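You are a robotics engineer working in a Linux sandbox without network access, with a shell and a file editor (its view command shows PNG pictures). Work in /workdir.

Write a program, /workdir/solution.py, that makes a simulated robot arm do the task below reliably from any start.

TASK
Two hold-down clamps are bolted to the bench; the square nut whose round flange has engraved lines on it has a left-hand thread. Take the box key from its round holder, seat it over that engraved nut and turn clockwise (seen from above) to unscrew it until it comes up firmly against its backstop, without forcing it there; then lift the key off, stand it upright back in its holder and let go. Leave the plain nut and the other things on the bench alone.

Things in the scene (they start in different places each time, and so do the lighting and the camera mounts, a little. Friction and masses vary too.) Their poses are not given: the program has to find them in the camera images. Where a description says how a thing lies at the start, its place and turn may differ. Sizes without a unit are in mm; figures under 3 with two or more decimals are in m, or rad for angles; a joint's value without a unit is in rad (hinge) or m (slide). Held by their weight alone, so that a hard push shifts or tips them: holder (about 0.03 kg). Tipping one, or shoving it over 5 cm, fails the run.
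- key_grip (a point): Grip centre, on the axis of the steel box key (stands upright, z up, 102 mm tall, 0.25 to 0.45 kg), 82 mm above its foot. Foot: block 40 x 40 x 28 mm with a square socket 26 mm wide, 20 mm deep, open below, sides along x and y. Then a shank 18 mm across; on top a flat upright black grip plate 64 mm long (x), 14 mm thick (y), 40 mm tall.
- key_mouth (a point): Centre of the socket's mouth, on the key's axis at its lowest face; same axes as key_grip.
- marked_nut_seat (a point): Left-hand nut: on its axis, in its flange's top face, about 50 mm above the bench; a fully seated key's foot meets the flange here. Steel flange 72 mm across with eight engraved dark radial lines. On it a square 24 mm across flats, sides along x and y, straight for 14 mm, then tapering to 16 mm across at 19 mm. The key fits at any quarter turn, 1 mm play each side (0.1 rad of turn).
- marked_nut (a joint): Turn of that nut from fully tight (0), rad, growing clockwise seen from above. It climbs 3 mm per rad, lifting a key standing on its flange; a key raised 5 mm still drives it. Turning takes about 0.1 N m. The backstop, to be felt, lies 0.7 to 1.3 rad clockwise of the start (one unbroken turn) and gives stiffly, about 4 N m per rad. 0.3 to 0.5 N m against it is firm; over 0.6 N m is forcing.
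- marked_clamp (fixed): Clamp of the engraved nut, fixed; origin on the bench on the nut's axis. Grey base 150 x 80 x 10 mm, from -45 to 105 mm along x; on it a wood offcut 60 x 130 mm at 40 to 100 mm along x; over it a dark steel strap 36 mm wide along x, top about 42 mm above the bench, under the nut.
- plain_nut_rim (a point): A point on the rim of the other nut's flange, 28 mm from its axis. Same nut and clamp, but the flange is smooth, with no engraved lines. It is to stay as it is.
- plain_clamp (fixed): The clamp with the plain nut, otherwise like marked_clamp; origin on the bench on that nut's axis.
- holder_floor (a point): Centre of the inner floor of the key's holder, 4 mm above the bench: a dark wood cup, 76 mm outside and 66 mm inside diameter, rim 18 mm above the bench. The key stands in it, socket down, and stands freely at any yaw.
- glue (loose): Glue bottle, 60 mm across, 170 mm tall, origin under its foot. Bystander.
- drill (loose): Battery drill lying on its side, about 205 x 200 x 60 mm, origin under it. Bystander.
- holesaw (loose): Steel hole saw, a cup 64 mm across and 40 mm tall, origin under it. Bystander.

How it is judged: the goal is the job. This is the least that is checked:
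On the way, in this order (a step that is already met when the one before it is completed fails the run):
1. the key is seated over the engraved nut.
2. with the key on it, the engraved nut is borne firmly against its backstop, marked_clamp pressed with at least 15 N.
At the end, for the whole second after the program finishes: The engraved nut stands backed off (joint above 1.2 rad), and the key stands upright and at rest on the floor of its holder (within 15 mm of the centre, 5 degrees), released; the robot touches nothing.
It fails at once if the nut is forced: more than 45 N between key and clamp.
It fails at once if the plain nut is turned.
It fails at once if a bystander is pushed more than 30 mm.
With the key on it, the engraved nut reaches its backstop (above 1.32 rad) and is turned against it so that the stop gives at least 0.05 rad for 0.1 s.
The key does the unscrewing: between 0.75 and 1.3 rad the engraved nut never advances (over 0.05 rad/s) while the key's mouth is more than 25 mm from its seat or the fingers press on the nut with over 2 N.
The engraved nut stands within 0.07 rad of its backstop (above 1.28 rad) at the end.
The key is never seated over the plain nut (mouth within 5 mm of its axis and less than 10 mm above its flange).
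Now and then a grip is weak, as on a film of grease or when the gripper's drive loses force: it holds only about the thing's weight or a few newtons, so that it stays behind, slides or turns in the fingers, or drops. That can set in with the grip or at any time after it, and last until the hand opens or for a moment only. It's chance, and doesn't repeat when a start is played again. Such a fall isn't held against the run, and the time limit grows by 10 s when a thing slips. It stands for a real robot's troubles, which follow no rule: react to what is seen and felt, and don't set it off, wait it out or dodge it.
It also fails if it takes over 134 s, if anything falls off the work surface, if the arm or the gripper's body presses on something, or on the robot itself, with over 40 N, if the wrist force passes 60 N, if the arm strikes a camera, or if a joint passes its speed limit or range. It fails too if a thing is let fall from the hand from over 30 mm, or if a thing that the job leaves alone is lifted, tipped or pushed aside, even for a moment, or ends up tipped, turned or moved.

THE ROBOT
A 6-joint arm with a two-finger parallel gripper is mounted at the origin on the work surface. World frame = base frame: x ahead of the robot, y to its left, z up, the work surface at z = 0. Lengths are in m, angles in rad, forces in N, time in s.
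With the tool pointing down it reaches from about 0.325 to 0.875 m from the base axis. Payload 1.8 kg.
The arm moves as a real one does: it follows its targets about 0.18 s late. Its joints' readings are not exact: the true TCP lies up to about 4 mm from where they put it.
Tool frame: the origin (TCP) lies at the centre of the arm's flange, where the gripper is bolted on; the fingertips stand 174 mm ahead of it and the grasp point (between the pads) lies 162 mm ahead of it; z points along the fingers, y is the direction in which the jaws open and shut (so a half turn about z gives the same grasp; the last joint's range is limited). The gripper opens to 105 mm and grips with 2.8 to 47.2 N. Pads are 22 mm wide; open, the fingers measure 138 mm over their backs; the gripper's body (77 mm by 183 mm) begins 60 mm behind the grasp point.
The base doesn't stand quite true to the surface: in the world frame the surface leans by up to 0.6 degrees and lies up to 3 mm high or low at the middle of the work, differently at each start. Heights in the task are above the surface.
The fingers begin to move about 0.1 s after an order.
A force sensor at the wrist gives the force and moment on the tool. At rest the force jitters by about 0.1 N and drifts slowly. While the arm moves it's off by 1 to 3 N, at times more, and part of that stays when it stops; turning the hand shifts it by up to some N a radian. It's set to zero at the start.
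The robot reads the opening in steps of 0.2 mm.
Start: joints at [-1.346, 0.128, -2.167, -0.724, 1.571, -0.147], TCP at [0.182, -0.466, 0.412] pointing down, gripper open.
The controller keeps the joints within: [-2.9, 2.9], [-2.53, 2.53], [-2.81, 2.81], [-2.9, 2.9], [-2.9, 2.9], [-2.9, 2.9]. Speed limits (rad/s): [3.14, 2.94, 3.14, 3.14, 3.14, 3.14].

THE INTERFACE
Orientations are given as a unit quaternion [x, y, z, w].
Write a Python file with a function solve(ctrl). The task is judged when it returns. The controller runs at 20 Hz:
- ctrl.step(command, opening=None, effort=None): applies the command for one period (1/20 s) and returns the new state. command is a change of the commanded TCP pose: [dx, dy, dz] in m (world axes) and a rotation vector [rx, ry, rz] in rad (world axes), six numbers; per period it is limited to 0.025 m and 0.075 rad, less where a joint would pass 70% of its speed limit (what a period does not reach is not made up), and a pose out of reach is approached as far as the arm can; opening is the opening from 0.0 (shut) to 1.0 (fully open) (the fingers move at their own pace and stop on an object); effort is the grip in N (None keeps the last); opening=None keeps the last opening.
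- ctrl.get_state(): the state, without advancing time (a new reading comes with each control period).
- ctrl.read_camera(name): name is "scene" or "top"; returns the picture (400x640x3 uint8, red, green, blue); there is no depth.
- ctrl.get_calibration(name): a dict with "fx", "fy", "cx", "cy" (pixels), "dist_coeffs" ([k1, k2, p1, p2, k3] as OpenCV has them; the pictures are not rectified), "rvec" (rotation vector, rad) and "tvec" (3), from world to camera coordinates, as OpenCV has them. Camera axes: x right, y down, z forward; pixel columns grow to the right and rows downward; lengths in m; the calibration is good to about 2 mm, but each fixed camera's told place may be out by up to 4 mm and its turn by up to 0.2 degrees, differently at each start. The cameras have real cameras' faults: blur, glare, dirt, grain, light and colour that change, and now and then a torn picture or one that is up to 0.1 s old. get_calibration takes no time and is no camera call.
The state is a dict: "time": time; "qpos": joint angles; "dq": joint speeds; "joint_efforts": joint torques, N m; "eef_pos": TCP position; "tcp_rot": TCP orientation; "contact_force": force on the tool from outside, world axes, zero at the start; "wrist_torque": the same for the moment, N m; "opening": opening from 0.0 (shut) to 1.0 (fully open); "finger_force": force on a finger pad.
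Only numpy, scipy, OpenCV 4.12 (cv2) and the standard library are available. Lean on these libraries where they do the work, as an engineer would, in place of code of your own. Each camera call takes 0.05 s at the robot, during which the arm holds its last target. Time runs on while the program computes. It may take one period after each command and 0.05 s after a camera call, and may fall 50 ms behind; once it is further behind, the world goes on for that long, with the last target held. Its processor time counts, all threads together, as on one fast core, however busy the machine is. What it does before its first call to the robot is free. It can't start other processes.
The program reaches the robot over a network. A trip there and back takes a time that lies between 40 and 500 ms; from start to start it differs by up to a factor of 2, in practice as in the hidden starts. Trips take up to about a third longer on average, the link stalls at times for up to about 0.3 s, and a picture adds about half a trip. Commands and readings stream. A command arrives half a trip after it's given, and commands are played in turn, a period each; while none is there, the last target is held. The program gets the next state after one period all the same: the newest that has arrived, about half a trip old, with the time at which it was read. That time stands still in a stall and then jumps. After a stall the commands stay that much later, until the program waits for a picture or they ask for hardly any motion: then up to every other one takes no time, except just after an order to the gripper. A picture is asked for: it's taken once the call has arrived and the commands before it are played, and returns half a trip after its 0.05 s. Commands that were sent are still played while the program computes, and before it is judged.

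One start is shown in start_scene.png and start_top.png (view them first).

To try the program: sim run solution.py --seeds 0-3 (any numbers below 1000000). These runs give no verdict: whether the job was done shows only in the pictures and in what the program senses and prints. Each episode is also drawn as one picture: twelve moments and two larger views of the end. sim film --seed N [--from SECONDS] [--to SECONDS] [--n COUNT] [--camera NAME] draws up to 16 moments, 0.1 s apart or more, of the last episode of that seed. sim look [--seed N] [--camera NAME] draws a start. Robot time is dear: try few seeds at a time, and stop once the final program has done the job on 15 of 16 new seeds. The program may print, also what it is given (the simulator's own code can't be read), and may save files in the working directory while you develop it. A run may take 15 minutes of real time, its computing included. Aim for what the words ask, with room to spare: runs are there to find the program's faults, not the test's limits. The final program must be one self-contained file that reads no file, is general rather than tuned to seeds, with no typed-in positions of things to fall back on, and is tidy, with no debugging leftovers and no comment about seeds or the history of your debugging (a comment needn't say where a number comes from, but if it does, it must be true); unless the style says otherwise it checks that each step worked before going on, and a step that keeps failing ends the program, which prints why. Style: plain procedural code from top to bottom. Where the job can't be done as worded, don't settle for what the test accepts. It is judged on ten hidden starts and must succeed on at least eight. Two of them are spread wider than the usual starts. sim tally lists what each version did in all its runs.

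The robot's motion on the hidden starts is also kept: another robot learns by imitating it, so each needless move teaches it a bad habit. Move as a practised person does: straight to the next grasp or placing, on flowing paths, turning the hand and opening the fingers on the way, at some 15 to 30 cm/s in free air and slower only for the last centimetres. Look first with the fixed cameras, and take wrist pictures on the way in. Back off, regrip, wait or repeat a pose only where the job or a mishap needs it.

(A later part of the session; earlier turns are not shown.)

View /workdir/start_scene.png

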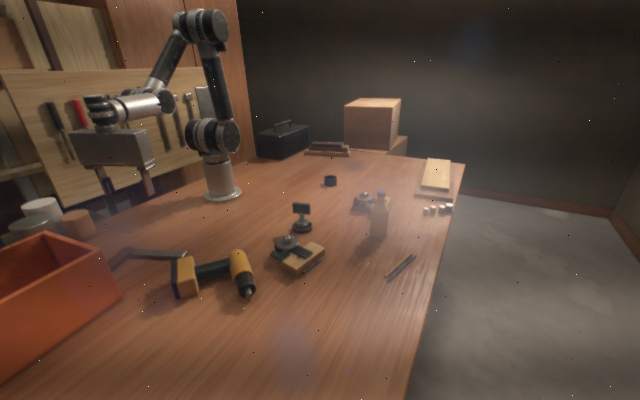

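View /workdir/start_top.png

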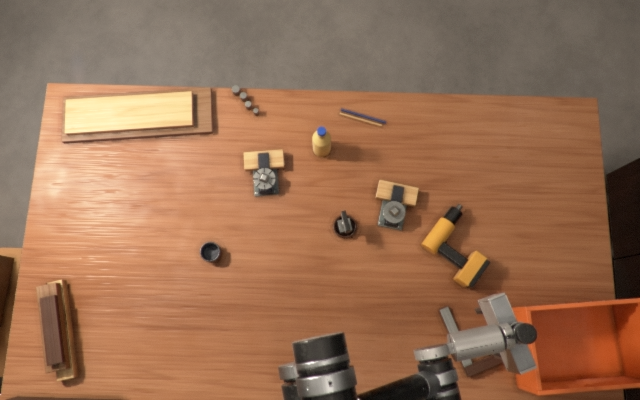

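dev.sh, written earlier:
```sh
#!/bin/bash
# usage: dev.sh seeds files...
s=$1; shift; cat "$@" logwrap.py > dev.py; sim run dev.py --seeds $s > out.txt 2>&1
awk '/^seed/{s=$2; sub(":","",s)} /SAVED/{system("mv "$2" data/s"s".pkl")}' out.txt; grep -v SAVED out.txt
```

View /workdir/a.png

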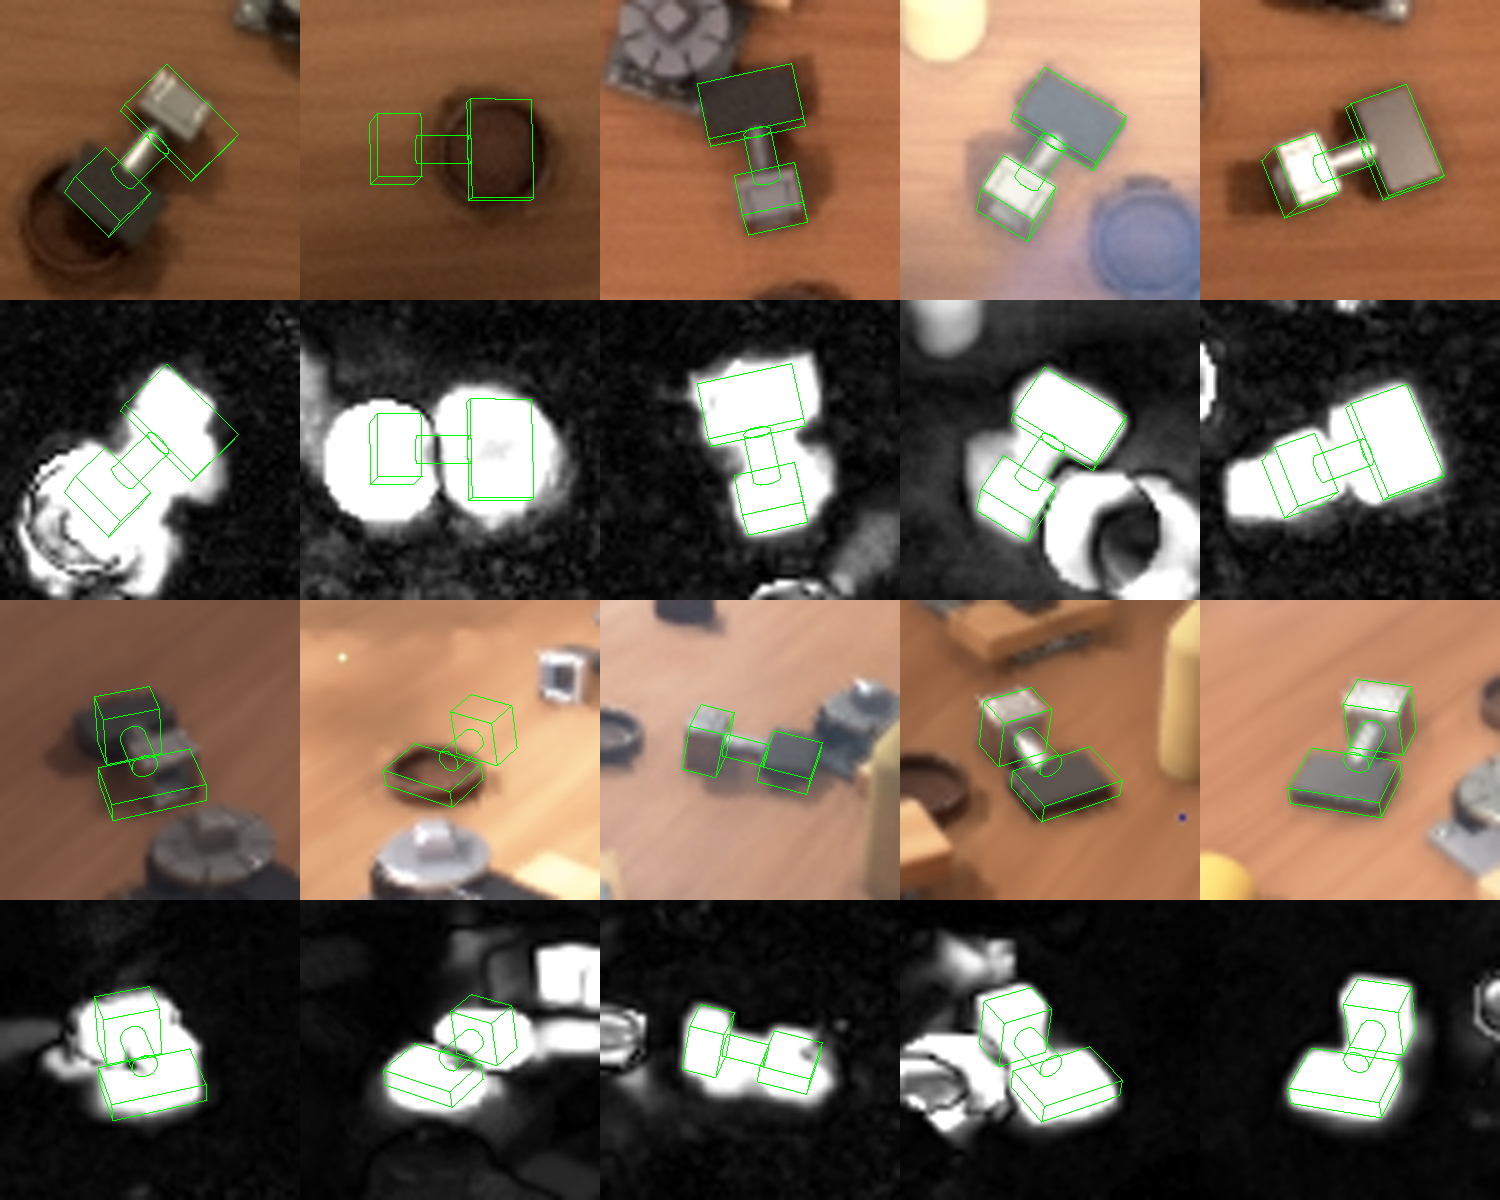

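```bash
cd /workdir; python3 - <<'E'
s=open('full.py').read()
def rep(a,b):
    global s
    assert s.count(a)==1,a
    s=s.replace(a,b)
def between(a,b,t):
    global s
    s=s[:s.index(a)]+t+s[s.index(b):]
between('def without_key','def survey','''def bare_bench(cam, key):
    """Features of the picture with the key and its holder painted out."""
    mask = np.zeros(cam["image"].shape[:2], np.uint8)
    corners = window(cam, key_in_holder_model(key), 2)
    crop(mask, *corners)[:] = outline(cam, key_in_holder_model(key), corners) > 0.01
    return features(cv2.inpaint(np.uint8(cam["image"]), cv2.dilate(mask, np.ones((5, 5))), 3, cv2.INPAINT_TELEA))


''')
rep('without_key(cam, key, holder)','bare_bench(cam, key)')
rep('''for label, outline in enumerate''','''for label, polygon in enumerate''')
rep('''len(outline) > 4 or cv2.contourArea(outline, oriented''','''len(polygon) > 4 or cv2.contourArea(polygon, oriented''')
rep('cv2.convexHull(outline)','cv2.convexHull(polygon)')
rep('def match(','''def outline(cam, faces, corners):
    return 1 - coverage(cam, faces, *corners, 3)[..., 0]


def match(''')
between('def look_for_change','def clear_place','''def look_again(ctrl, job, name):
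    return look(ctrl, name) | job.views[name]


def mark_change(cam, holder):
    """Score each pixel: positive where it differs from the bare bench, negative where not, zero on the holder."""
    difference = cv2.GaussianBlur(cam["features"] - cam["bare"], (3, 3), 0.6)
    lighting = cv2.medianBlur(np.uint8(np.clip(difference[..., [0, 1, 1]] * 100 + 128, 0, 255)), 61) / 100 - 1.28
    cam["change"] = np.float32(np.clip(norm(difference - lighting[..., :2], axis=2) / 0.5, 0, 1) - 0.4)
    corners = window(cam, holder_model(holder), 2)
    crop(cam["change"], *corners)[outline(cam, holder_model(holder), corners) > 0.01] = 0


def outline_scores(cam, faces, place, offsets):
    """How well the faces' outline is filled with change when they are moved by each offset from the place."""
    low, high = window(cam, faces, 1)
    start, end = window(cam, faces, 25)
    scores = cv2.matchTemplate(crop(cam["change"], start, end), outline(cam, faces, (low, high)), cv2.TM_CCORR)
    shifts = project(cam, np.c_[place + offsets, np.zeros(len(offsets))]) - project(cam, np.r_[place, 0])
    return sample(scores, low - start + shifts)


def find_lost_key(top, side, job):
    """Pose, foot height and tilt of the key after a fall."""
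    spots = (job.holder + job.nut[:2]) / 2 + np.mgrid[-0.25:0.25:0.005, -0.35:0.35:0.005].reshape(2, -1).T
    spots = np.c_[spots, np.full(len(spots), 20 * MM)][norm(spots, axis=1) > 0.3]
    changed = 1.0
    for cam in (top, side):
        mark_change(cam, job.holder)
        changed *= sample(cv2.blur(np.maximum(cam["change"], 0), (21, 21)), project(cam, spots))
    spot = spots[changed.argmax(), :2]
    offsets = np.mgrid[-45:46:1.5, -45:46:1.5].reshape(2, -1).T * MM
    trials = []
    for yaw in np.arange(36) * np.pi / 18:
        cases = [(spot - 55 * MM * heading(yaw - np.pi / 2), 45 * MM, 21 * MM, LYING_TILT)]
        if yaw < np.pi:
            cases += [(spot, 45 * MM, 0.0, 0.0), (job.holder, 20 * MM, FLOOR_Z, 0.0),
                      (job.nut[:2], 2 * MM, FLANGE_Z, 0.0), (job.nut[:2], 12 * MM, NUT_TOP_Z, 0.0)]
        for place, reach, z, tilt in cases:
            near = offsets[norm(offsets, axis=1) <= reach]
            faces = placed(KEY, np.r_[place, yaw], z, tilt)
            scores = sum(outline_scores(cam, faces, place, near) for cam in (top, side))
            trials.append((scores.max(), np.r_[place + near[scores.argmax()], yaw], z, tilt))
    score, pose, z, tilt = best(trials)
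    print("DBG lost", score, pose, z, tilt, {round(c, 3): round(max(t[0] for t in trials if t[2] == c)) for c in {t[2] for t in trials}})
    if score < 20:
        raise Failure("the key cannot be found again")
    if z >= FLANGE_Z:
        beneath = placed(CLAMP[-2:], job.nut)
    else:
        beneath = holder_model(job.holder) if norm(spot - job.holder) < 0.1 else []

    def model(trial):
        return beneath + placed(KEY, trial, z, tilt)

    starts = [pose, pose + np.r_[0.1 * heading(pose[2] - np.pi / 2), np.pi]] if tilt else [pose]    # or end for end
    corners = window(top, model(pose), 6)
    poses = [fit(top, model, start) for start in starts]
    return min(poses, key=lambda trial: cost(top, model(trial), corners)[0]), z, tilt


''')
rep('''    side = look_for_change(arm.ctrl, job, "scene")
''','''    side = look_again(arm.ctrl, job, "scene")
    mark_change(side, job.holder)
''')
rep('''        top, side = look_for_change(arm.ctrl, job, "top"), look_for_change(arm.ctrl, job, "scene")
''','''        top, side = look_again(arm.ctrl, job, "top"), look_again(arm.ctrl, job, "scene")
        job.holder = fit(top, holder_model, best(match(top, holder_model, job.holder, 18))[1])
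''')
rep('''    else:
        job.holder = fit(top, holder_model, best(match(top, holder_model, job.holder, 15))[1])
''','')
open('full.py','w').write(s)
s=open('tp.py').read()
rep("top,side=look_for_change(c,job,'top'),look_for_change(c,job,'scene');","top,side=look_again(c,job,'top'),look_again(c,job,'scene');job.holder=fit(top, holder_model, best(match(top, holder_model, job.holder, 18))[1]);")
open('tp.py','w').write(s)
E
export OPENBLAS_NUM_THREADS=1; python3 tp.py lost d7 d8 d10 d11 d12; ./dev.sh 13-16 full.py | grep -v -e "DBG key" -e drawn -e engr
```

View /workdir/a.png

```text
d7 engr 0.41 key 2.80 key -0.64 key 0.52 pose [ 0.424 -0.141  0.82  -0.002 -0.001] [-3.284  4.126]  0.99
DBG lost 130.82117 [ 0.426 -0.142  0.873] 0.004 0.0 {0.0: 131, 0.07: -235, 0.051: -265, 0.004: 131, 0.021: -18}
[ 0.424 -0.141  0.831] [ 0.294 -0.18 ] seen 130.96834 [0.115 0.053]
DBG lost 261.50696 [ 0.404 -0.169  1.222] 0.021 1.72 {0.0: 163, 0.07: -127, 0.051: -195, 0.004: 5, 0.021: 262}
[ 0.502 -0.202  4.262] [ 0.294 -0.18 ] seen -83.84636 [ 1.396 -0.533]
d8 engr 0.01 engr 0.43 key 2.57 key -0.50 key 0.24 pose [ 0.446  0.027  2.741  0.002 -0.001] [ 7.659 -5.809]  1.00
DBG lost 74.97869 [0.443 0.033 2.793] 0.0 0.0 {0.0: 75, 0.07: -182, 0.051: -179, 0.004: 74, 0.021: -23}
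[0.446 0.027 2.741] [0.33  0.102] seen 75.08417 [0.145 0.08 ]
DBG lost 367.6746 [0.461 0.131 3.316] 0.021 1.72 {0.0: 177, 0.07: -137, 0.051: -137, 0.004: -26, 0.021: 368}
[0.459 0.129 3.321] [0.33  0.102] seen -56.477474 [-0.866 -2.029]
d10 engr 0.40 key 2.00 key -0.67 key 0.28 pose [ 0.461  0.07   2.554 -0.    -0.003] [-0.28  6.6 ]  0.90
DBG lost 60.35519 [0.462 0.07  2.618] 0.004 0.0 {0.0: 60, 0.07: -205, 0.051: -200, 0.004: 60, 0.021: -24}
[0.461 0.07  2.566] [0.311 0.15 ] seen 59.89634 [ 0.068 -0.015]
DBG lost 403.3357 [0.54  0.078 1.745] 0.021 1.72 {0.0: 186, 0.07: -187, 0.051: -183, 0.004: -24, 0.021: 403}
[0.539 0.077 1.818] [0.311 0.15 ] seen -45.289375 [ 0.019 -0.073]
d11 engr 0.36 key -0.77 key 0.35 key 1.59 pose [ 0.552 -0.083  0.272  0.001  0.002] [ 8.196 -4.982]  0.98
DBG lost 141.60353 [ 0.551 -0.084  0.349] 0.004 0.0 {0.0: 137, 0.07: -181, 0.051: -174, 0.004: 142, 0.021: -9}
[ 0.552 -0.084  0.273] [0.345 0.   ] seen 136.03313 [-0.109 -0.09 ]
DBG lost 433.68805 [ 0.559 -0.016  1.047] 0.021 1.72 {0.0: 216, 0.07: -168, 0.051: -166, 0.004: -26, 0.021: 434}
[ 0.559 -0.017  1.061] [0.345 0.   ] seen -5.4915066 [0.039 0.06 ]
d12 engr 0.43 key 2.68 key -0.68 key 0.52 pose [ 0.504 -0.067 -0.075  0.002  0.002] [ 5.091 -6.521]  0.91
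DBG lost 117.3088 [ 0.503 -0.069  0.   ] 0.004 0.0 {0.0: 56, 0.07: -16, 0.051: -122, 0.004: 117, 0.021: -13}
[ 0.504 -0.067 -0.075] [0.341 0.052] seen 113.9237 [0.108 0.075]
DBG lost 513.2975 [ 0.431 -0.137  0.349] 0.021 1.72 {0.0: 260, 0.07: -124, 0.051: -142, 0.004: -32, 0.021: 513}
[ 0.434 -0.139  0.309] [0.341 0.052] seen -67.25862 [-0.066  0.068]
seed 13: ran (35.18 s, 0.73 s of it while the program computed)
  peaks (forces smoothed over 0.04 s; joint_speed as a share of its limit): {'wrist_N': 18.42, 'joint_speed': 0.3}
  printed:
    DBG pose [ 0.549 -0.062  0.033  0.001 -0.004] [-2.291 -1.571]
    DBG weight -3.9 off -4.5 [-4.746 -0.755] 0.8
    DBG seat 14.8 49.2 [-0.529  0.218  2.956  0.091  0.161  0.001] [0. 0.] [-7.172 11.399]
    DBG firm 24.775 1.46 0.385 [6.648 2.137]
    DBG stow 31.1167 5.0 [-0.604  0.125  2.848  0.074  0.133 -0.002] 0.9 [ 7.62  12.414]
    DBG seen 54.202633
    Done: the nut is at its backstop and the key stands in its holder.
seed 14: ran (28.57 s, 0.83 s of it while the program computed)
  peaks (forces smoothed over 0.04 s; joint_speed as a share of its limit): {'wrist_N': 18.87, 'joint_speed': 0.3}
  printed:
    DBG pose [ 0.523 -0.053  2.714 -0.004  0.001] [-1.691  1.491]
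    DBG shift -1.4
    DBG weight -4.0 off -0.1 [-1.307 -0.654] 0.65
    DBG seat 12.8667 52.1 [-0.439  1.124  3.416  0.167  0.119 -0.007] [ 1.461 -3.36 ] [ -3.371 -31.401]
    DBG firm 19.3167 1.17 0.378 [5.695 2.786]
    DBG stow 24.8833 4.9 [-1.096  0.118  3.351  0.03   0.159  0.005] 0.75 [32.327  0.218]
    DBG seen 56.421272
    Done: the nut is at its backstop and the key stands in its holder.
seed 15: ran (36.6 s, 0.85 s of it while the program computed)
  peaks (forces smoothed over 0.04 s; joint_speed as a share of its limit): {'wrist_N': 16.79, 'joint_speed': 0.59}
  printed:
    DBG pose [ 0.431 -0.044  2.946 -0.003  0.005] [ 5.356 -7.212]
    DBG shift 0.0
    Taking the key again: the grip went weak on lifting.
    DBG at 10.4917
    DBG shift -0.1
    DBG weight -4.0 off 0.8 [ 2.791 -3.112] 0.65
    DBG seat 19.8 52.1 [-0.833  0.036  3.558  0.033  0.215  0.008] [0.639 2.168] [-3.74   7.109]
    DBG firm 27.45 1.40 0.382 [0.779 3.371]
    DBG stow 32.9833 4.6 [-0.676  0.451  4.161  0.023  0.079  0.007] 0.65 [ 20.12  -20.405]
    DBG seen 51.82061
    Done: the nut is at its backstop and the key stands in its holder.
seed 16: ran (30.54 s, 0.94 s of it while the program computed)
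  peaks (forces smoothed over 0.04 s; joint_speed as a share of its limit): {'wrist_N': 15.56, 'joint_speed': 0.31}
  printed:
    DBG pose [ 0.591  0.054  0.258 -0.001 -0.   ] [ 3.9   10.825]
    DBG shift 0.5
    DBG weight -4.0 off -1.1 [0.522 4.594] 0.65
    DBG seat 13.7917 50.7 [-1.682  2.691  4.591  0.653  0.458 -0.   ] [0.708 1.116] [-9.415 -1.082]
    DBG firm 21.6083 1.42 0.388 [5.654 3.51 ]
    DBG stow 27.1417 4.8 [-0.941  0.006  4.539 -0.008  0.177 -0.009] 0.65 [12.355 -2.638]
    DBG seen 54.0246
    Done: the nut is at its backstop and the key stands in its holder.
4 run
```

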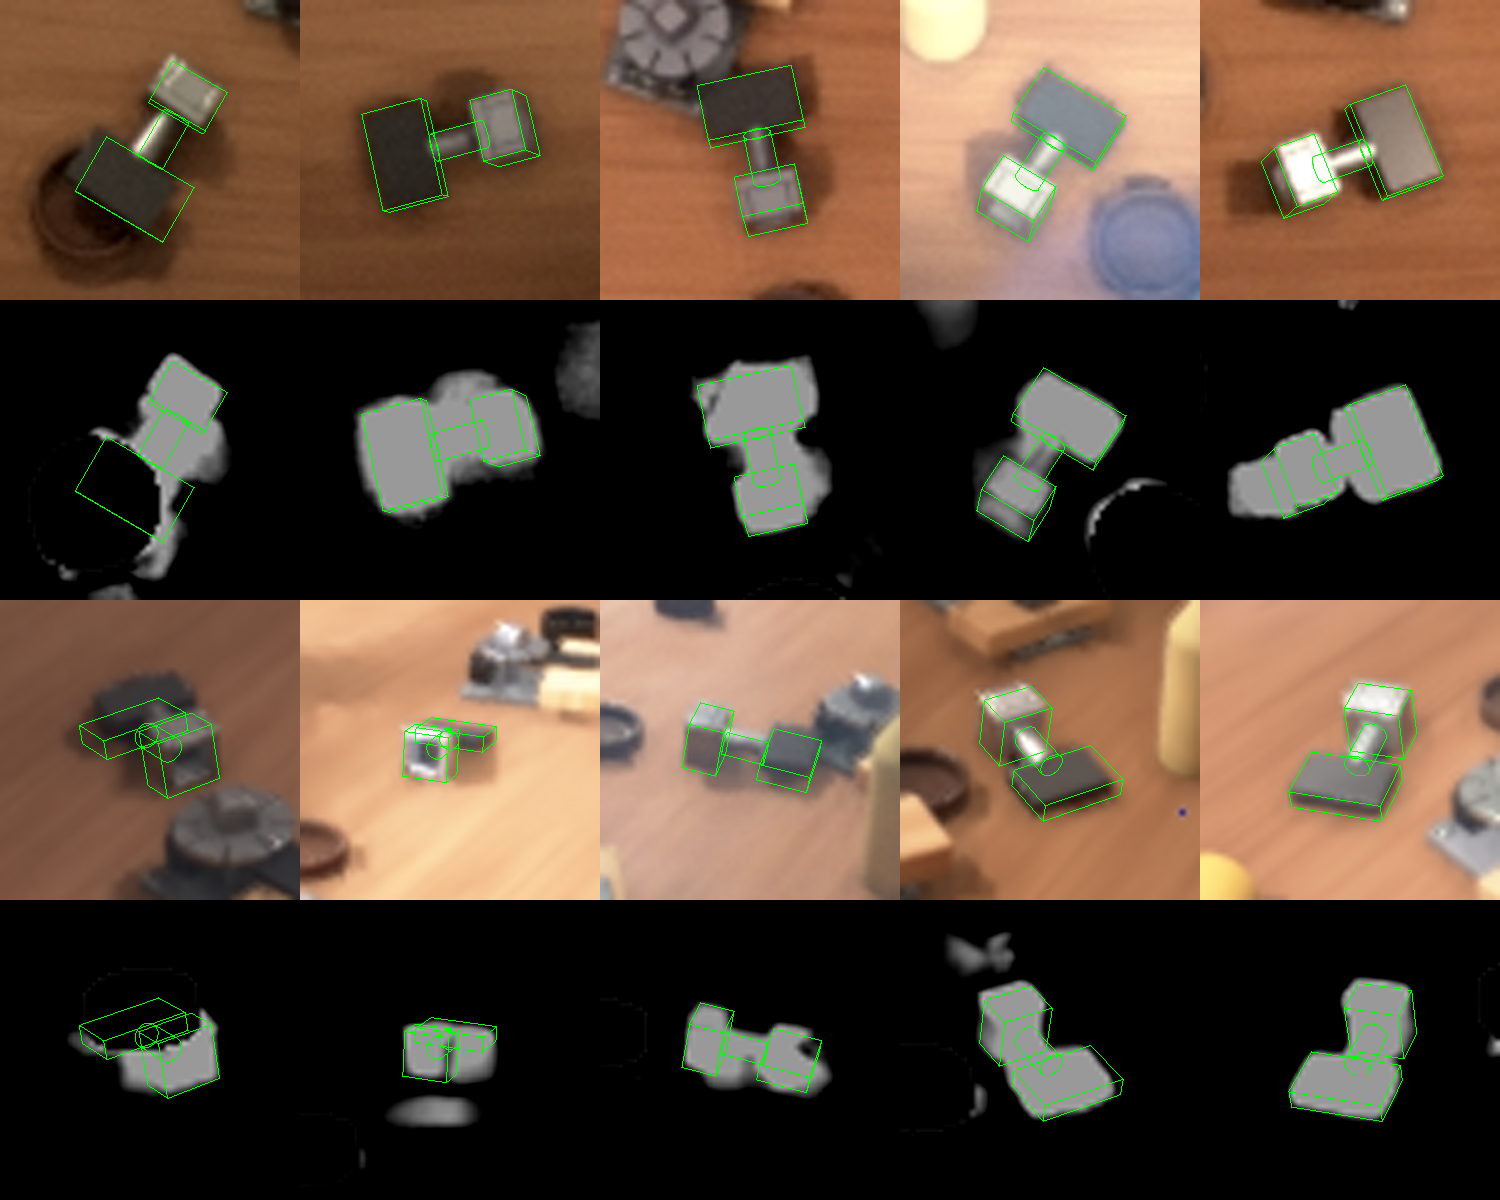

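```bash
cd /workdir; python3 plot.py 13 14 15 16; python3 show.py 13 14 27 6; ./dev.sh 10-12 full.py inject.py | grep -v -e "DBG key" -e engr
```

View /workdir/a.png

```text
13 maxTz 0.432 lat 6.3 Fz -1.8; t>0.35: 1.07; maxF 18.2
14 maxTz 0.420 lat 5.6 Fz -10.3; t>0.35: 0.79; maxF 19.1
15 maxTz 0.435 lat 3.2 Fz 3.7; t>0.35: 0.77; maxF 17.1
16 maxTz 0.421 lat 6.2 Fz -5.7; t>0.35: 0.88; maxF 15.5
14.01 c 565.9 -180.5 47.4 -0.356 p 565.9 -180.7 51.0 -0.356 F 0.1 -0.2 -3.4 T 0.014 -0.010 0.006 o 0.0 13.9 f 40.0
14.34 c 565.9 -180.5 46.5 -0.356 p 565.9 -180.7 50.0 -0.356 F 0.4 -0.2 -3.4 T 0.009 -0.008 0.006 o 0.0 13.9 f 40.0
14.64 c 565.9 -180.5 45.6 -0.356 p 565.9 -180.7 49.2 -0.356 F 0.3 -0.4 -2.6 T 0.046 0.034 0.002 o 0.0 13.9 f 40.0
14.90 c 565.9 -180.5 51.3 -0.356 p 566.1 -180.8 49.1 -0.356 F -0.8 0.2 2.1 T 0.168 0.295 0.004 o 0.0 13.9 f 40.0
15.11 c 565.8 -180.6 53.9 -0.394 p 566.2 -180.8 49.0 -0.356 F -2.8 1.1 8.1 T 0.408 0.829 0.003 o 0.0 13.9 f 40.0
15.47 c 565.5 -181.2 54.9 -0.560 p 566.4 -180.9 48.9 -0.356 F -6.2 2.7 14.9 T 0.848 1.806 -0.023 o 0.0 13.9 f 40.0
15.82 c 565.0 -181.8 56.1 -0.770 p 566.2 -180.8 49.1 -0.356 F 1.7 -1.0 1.0 T -0.107 -0.308 0.004 o 0.0 13.9 f 40.0
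16.12 c 565.3 -182.7 56.5 -0.979 p 565.4 -180.4 52.2 -0.406 F 4.8 -1.9 -3.9 T -0.390 -1.164 0.062 o 0.0 13.9 f 40.0
16.44 c 566.5 -182.6 56.6 -1.095 p 565.3 -180.3 54.0 -0.587 F 7.8 -1.4 -5.4 T -0.368 -1.904 0.095 o 0.0 13.9 f 40.0
16.68 c 567.2 -181.9 56.6 -1.098 p 564.9 -181.1 54.9 -0.749 F 8.4 1.0 -5.2 T 0.238 -2.041 0.082 o 0.0 13.7 f 40.1
16.89 c 567.5 -181.2 56.6 -1.098 p 564.7 -181.3 55.4 -0.900 F 8.3 2.0 -3.1 T 0.516 -1.977 0.090 o 0.0 13.7 f 40.1
17.26 c 568.0 -180.6 56.6 -1.113 p 564.9 -181.5 55.4 -1.076 F 7.8 2.4 -2.3 T 0.542 -1.981 0.075 o 0.0 13.9 f 40.2
17.63 c 568.1 -180.4 56.7 -1.144 p 565.3 -181.7 55.5 -1.099 F 6.7 2.6 -2.6 T 0.655 -1.683 0.067 o 0.0 13.7 f 40.1
17.92 c 567.9 -180.3 56.7 -1.176 p 565.4 -181.7 55.5 -1.105 F 6.1 2.6 -2.6 T 0.692 -1.614 0.069 o 0.0 13.7 f 40.1
18.19 c 567.8 -180.3 56.7 -1.208 p 565.5 -181.8 55.6 -1.130 F 6.2 2.7 -2.9 T 0.725 -1.519 0.084 o 0.0 13.7 f 40.1
18.53 c 567.8 -180.3 56.8 -1.240 p 565.5 -181.8 55.6 -1.164 F 6.2 2.6 -2.7 T 0.683 -1.554 0.077 o 0.0 13.7 f 40.1
18.83 c 567.9 -180.4 56.8 -1.272 p 565.5 -181.8 55.6 -1.192 F 6.3 2.5 -2.7 T 0.648 -1.609 0.067 o 0.0 13.7 f 40.1
19.12 c 567.9 -180.4 56.8 -1.304 p 565.5 -181.8 55.6 -1.217 F 6.5 2.6 -2.2 T 0.628 -1.621 0.072 o 0.0 13.7 f 40.1
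19.45 c 567.9 -180.4 56.9 -1.336 p 565.5 -181.8 55.6 -1.249 F 6.3 2.6 -1.8 T 0.622 -1.596 0.076 o 0.0 13.7 f 40.1
19.74 c 567.9 -180.4 56.9 -1.368 p 565.5 -181.8 55.6 -1.280 F 6.0 2.7 -1.7 T 0.609 -1.584 0.071 o 0.0 13.7 f 40.1
20.00 c 567.8 -180.4 56.9 -1.399 p 565.5 -181.8 55.6 -1.308 F 6.4 2.4 -1.5 T 0.610 -1.558 0.072 o 0.0 13.7 f 40.1
20.35 c 567.8 -180.4 57.0 -1.431 p 565.5 -181.8 55.6 -1.345 F 6.3 2.6 -1.7 T 0.598 -1.536 0.073 o 0.0 13.7 f 40.1
20.62 c 567.8 -180.4 57.0 -1.463 p 565.5 -181.8 55.6 -1.373 F 6.1 2.6 -1.7 T 0.591 -1.517 0.080 o 0.0 13.7 f 40.1
20.95 c 567.7 -180.4 57.0 -1.495 p 565.5 -181.8 55.6 -1.409 F 6.1 2.4 -1.6 T 0.592 -1.485 0.072 o 0.0 13.7 f 40.1
21.23 c 567.7 -180.4 57.1 -1.527 p 565.5 -181.8 55.6 -1.438 F 5.8 2.6 -1.6 T 0.593 -1.452 0.075 o 0.0 13.7 f 40.1
21.51 c 567.6 -180.4 57.1 -1.559 p 565.5 -181.8 55.6 -1.468 F 5.9 2.5 -1.5 T 0.587 -1.419 0.076 o 0.0 13.7 f 40.1
21.85 c 567.6 -180.4 57.1 -1.581 p 565.5 -181.8 55.6 -1.504 F 5.8 2.5 -1.6 T 0.591 -1.391 0.072 o 0.0 13.7 f 40.1
22.14 c 567.6 -180.4 57.1 -1.613 p 565.5 -181.8 55.6 -1.532 F 5.7 2.5 -1.6 T 0.592 -1.371 0.072 o 0.0 13.7 f 40.1
22.43 c 567.5 -180.3 57.2 -1.645 p 565.5 -181.8 55.6 -1.560 F 5.5 2.9 -1.4 T 0.598 -1.327 0.073 o 0.0 13.7 f 40.1
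22.68 c 567.7 -180.5 57.2 -1.677 p 565.5 -181.8 55.5 -1.583 F 6.8 1.9 -2.0 T 0.426 -1.642 0.075 o 0.0 13.7 f 40.1
22.99 c 567.7 -180.6 57.2 -1.709 p 565.5 -181.8 55.5 -1.615 F 6.7 2.2 -1.9 T 0.431 -1.600 0.080 o 0.0 13.7 f 40.1
23.33 c 567.7 -180.6 57.3 -1.740 p 565.5 -181.8 55.5 -1.651 F 6.6 2.1 -1.8 T 0.440 -1.561 0.071 o 0.0 13.7 f 40.1
23.63 c 567.7 -180.5 57.3 -1.772 p 565.5 -181.8 55.4 -1.683 F 6.4 2.0 -1.8 T 0.451 -1.541 0.074 o 0.0 13.7 f 40.1
23.94 c 567.6 -180.5 57.3 -1.804 p 565.5 -181.8 55.4 -1.715 F 5.9 2.0 -2.0 T 0.447 -1.539 0.139 o 0.0 13.7 f 40.1
24.20 c 567.8 -180.6 57.3 -1.808 p 565.5 -181.8 55.4 -1.743 F 6.6 1.6 -0.7 T 0.348 -1.693 0.218 o 0.0 13.7 f 40.1
24.47 c 567.9 -180.7 57.3 -1.812 p 565.5 -181.8 55.4 -1.771 F 6.6 1.8 -0.7 T 0.357 -1.665 0.303 o 0.0 13.9 f 40.1
24.73 c 568.0 -180.7 57.3 -1.813 p 565.5 -181.8 55.4 -1.797 F 6.8 1.7 -0.9 T 0.354 -1.617 0.381 o 0.0 13.9 f 40.2
25.12 c 568.4 -180.8 57.3 -1.719 p 565.5 -181.8 55.4 -1.810 F 6.6 1.8 -0.9 T 0.351 -1.595 0.418 o 0.0 13.9 f 40.2
25.45 c 568.6 -180.8 60.2 -1.663 p 565.7 -181.9 55.4 -1.814 F 6.0 2.1 -1.8 T 0.416 -1.472 0.425 o 0.0 13.9 f 40.2
25.73 c 568.4 -179.8 89.2 -1.656 p 565.8 -181.9 55.4 -1.785 F 6.4 2.1 -2.5 T 0.441 -1.494 0.312 o 0.0 13.9 f 40.1
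26.04 c 564.3 -157.3 92.0 -1.486 p 566.0 -182.1 55.4 -1.680 F 5.7 1.9 -3.2 T 0.414 -1.398 0.036 o 0.0 13.7 f 40.1
26.32 c 556.0 -111.1 92.0 -1.138 p 566.2 -182.3 69.1 -1.671 F -0.0 -0.3 -2.7 T -0.128 0.037 -0.013 o 0.0 13.9 f 40.0
26.48 c 549.6 -75.5 86.2 -0.870 p 566.2 -182.3 82.1 -1.665 F 0.5 0.4 -3.3 T -0.015 -0.028 -0.011 o 0.0 13.9 f 40.0
26.89 c 548.4 -69.0 36.5 -0.821 p 565.0 -157.4 93.7 -1.458 F 0.2 0.2 -4.1 T -0.017 0.044 -0.014 o 0.0 13.9 f 40.0
seed 10: stopped at 34.73 s: the force at the wrist passed 60 N (34.73 s, 1.14 s of it while the program computed)
  peaks (forces smoothed over 0.04 s; joint_speed as a share of its limit): {'wrist_N': 60.4, 'joint_speed': 0.5}
  printed:
    DBG pose [ 0.461  0.07   2.554 -0.    -0.003] [-0.28  6.6 ]
    DBG shift -0.5
    Taking the key again: the key is not between the fingers.
    DBG at 9.825
    DBG lost 344.22156 [0.644 0.093 5.061] 0.021 1.72 {0.0: 188, 0.07: -182, 0.051: -178, 0.004: -24, 0.021: 344}
    DBG touch 0.019213916591137803
    DBG touch 0.06420276388010301 [0.285 0.195]
seed 11: stopped at 40.48 s: the force at the wrist passed 60 N (40.48 s, 1.1 s of it while the program computed)
  peaks (forces smoothed over 0.04 s; joint_speed as a share of its limit): {'wrist_N': 60.05, 'joint_speed': 0.49}
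  printed:
    DBG pose [ 0.552 -0.083  0.272  0.001  0.002] [ 8.196 -4.982]
    Taking the key again: the key is not between the fingers.
    DBG at 9.6083
    DBG lost 434.91534 [ 0.563 -0.021  1.222] 0.021 1.72 {0.0: 186, 0.07: -160, 0.051: -163, 0.004: -19, 0.021: 435}
    DBG touch 0.015469584858899377
    DBG touch 0.040925190297989175 [ 0.285 -0.195]
seed 12: stopped at 18.55 s: the force at the wrist passed 60 N (18.55 s, 1.16 s of it while the program computed)
  peaks (forces smoothed over 0.04 s; joint_speed as a share of its limit): {'wrist_N': 65.0, 'joint_speed': 0.3}
  printed:
    DBG pose [ 0.504 -0.067 -0.075  0.002  0.002] [ 5.091 -6.521]
    DBG shift -0.0
    Taking the key again: the key is not between the fingers.
    DBG at 9.2667
    DBG lost 183.31523 [ 0.492 -0.115  1.396] 0.021 1.72 {0.0: 136, 0.07: -79, 0.051: -112, 0.004: -5, 0.021: 183}
seed 10 drawn, picture: /workdir/pics/film_56_10.png
seed 11 drawn, picture: /workdir/pics/film_56_11.png
seed 12 drawn, picture: /workdir/pics/film_56_12.png
3 run
```

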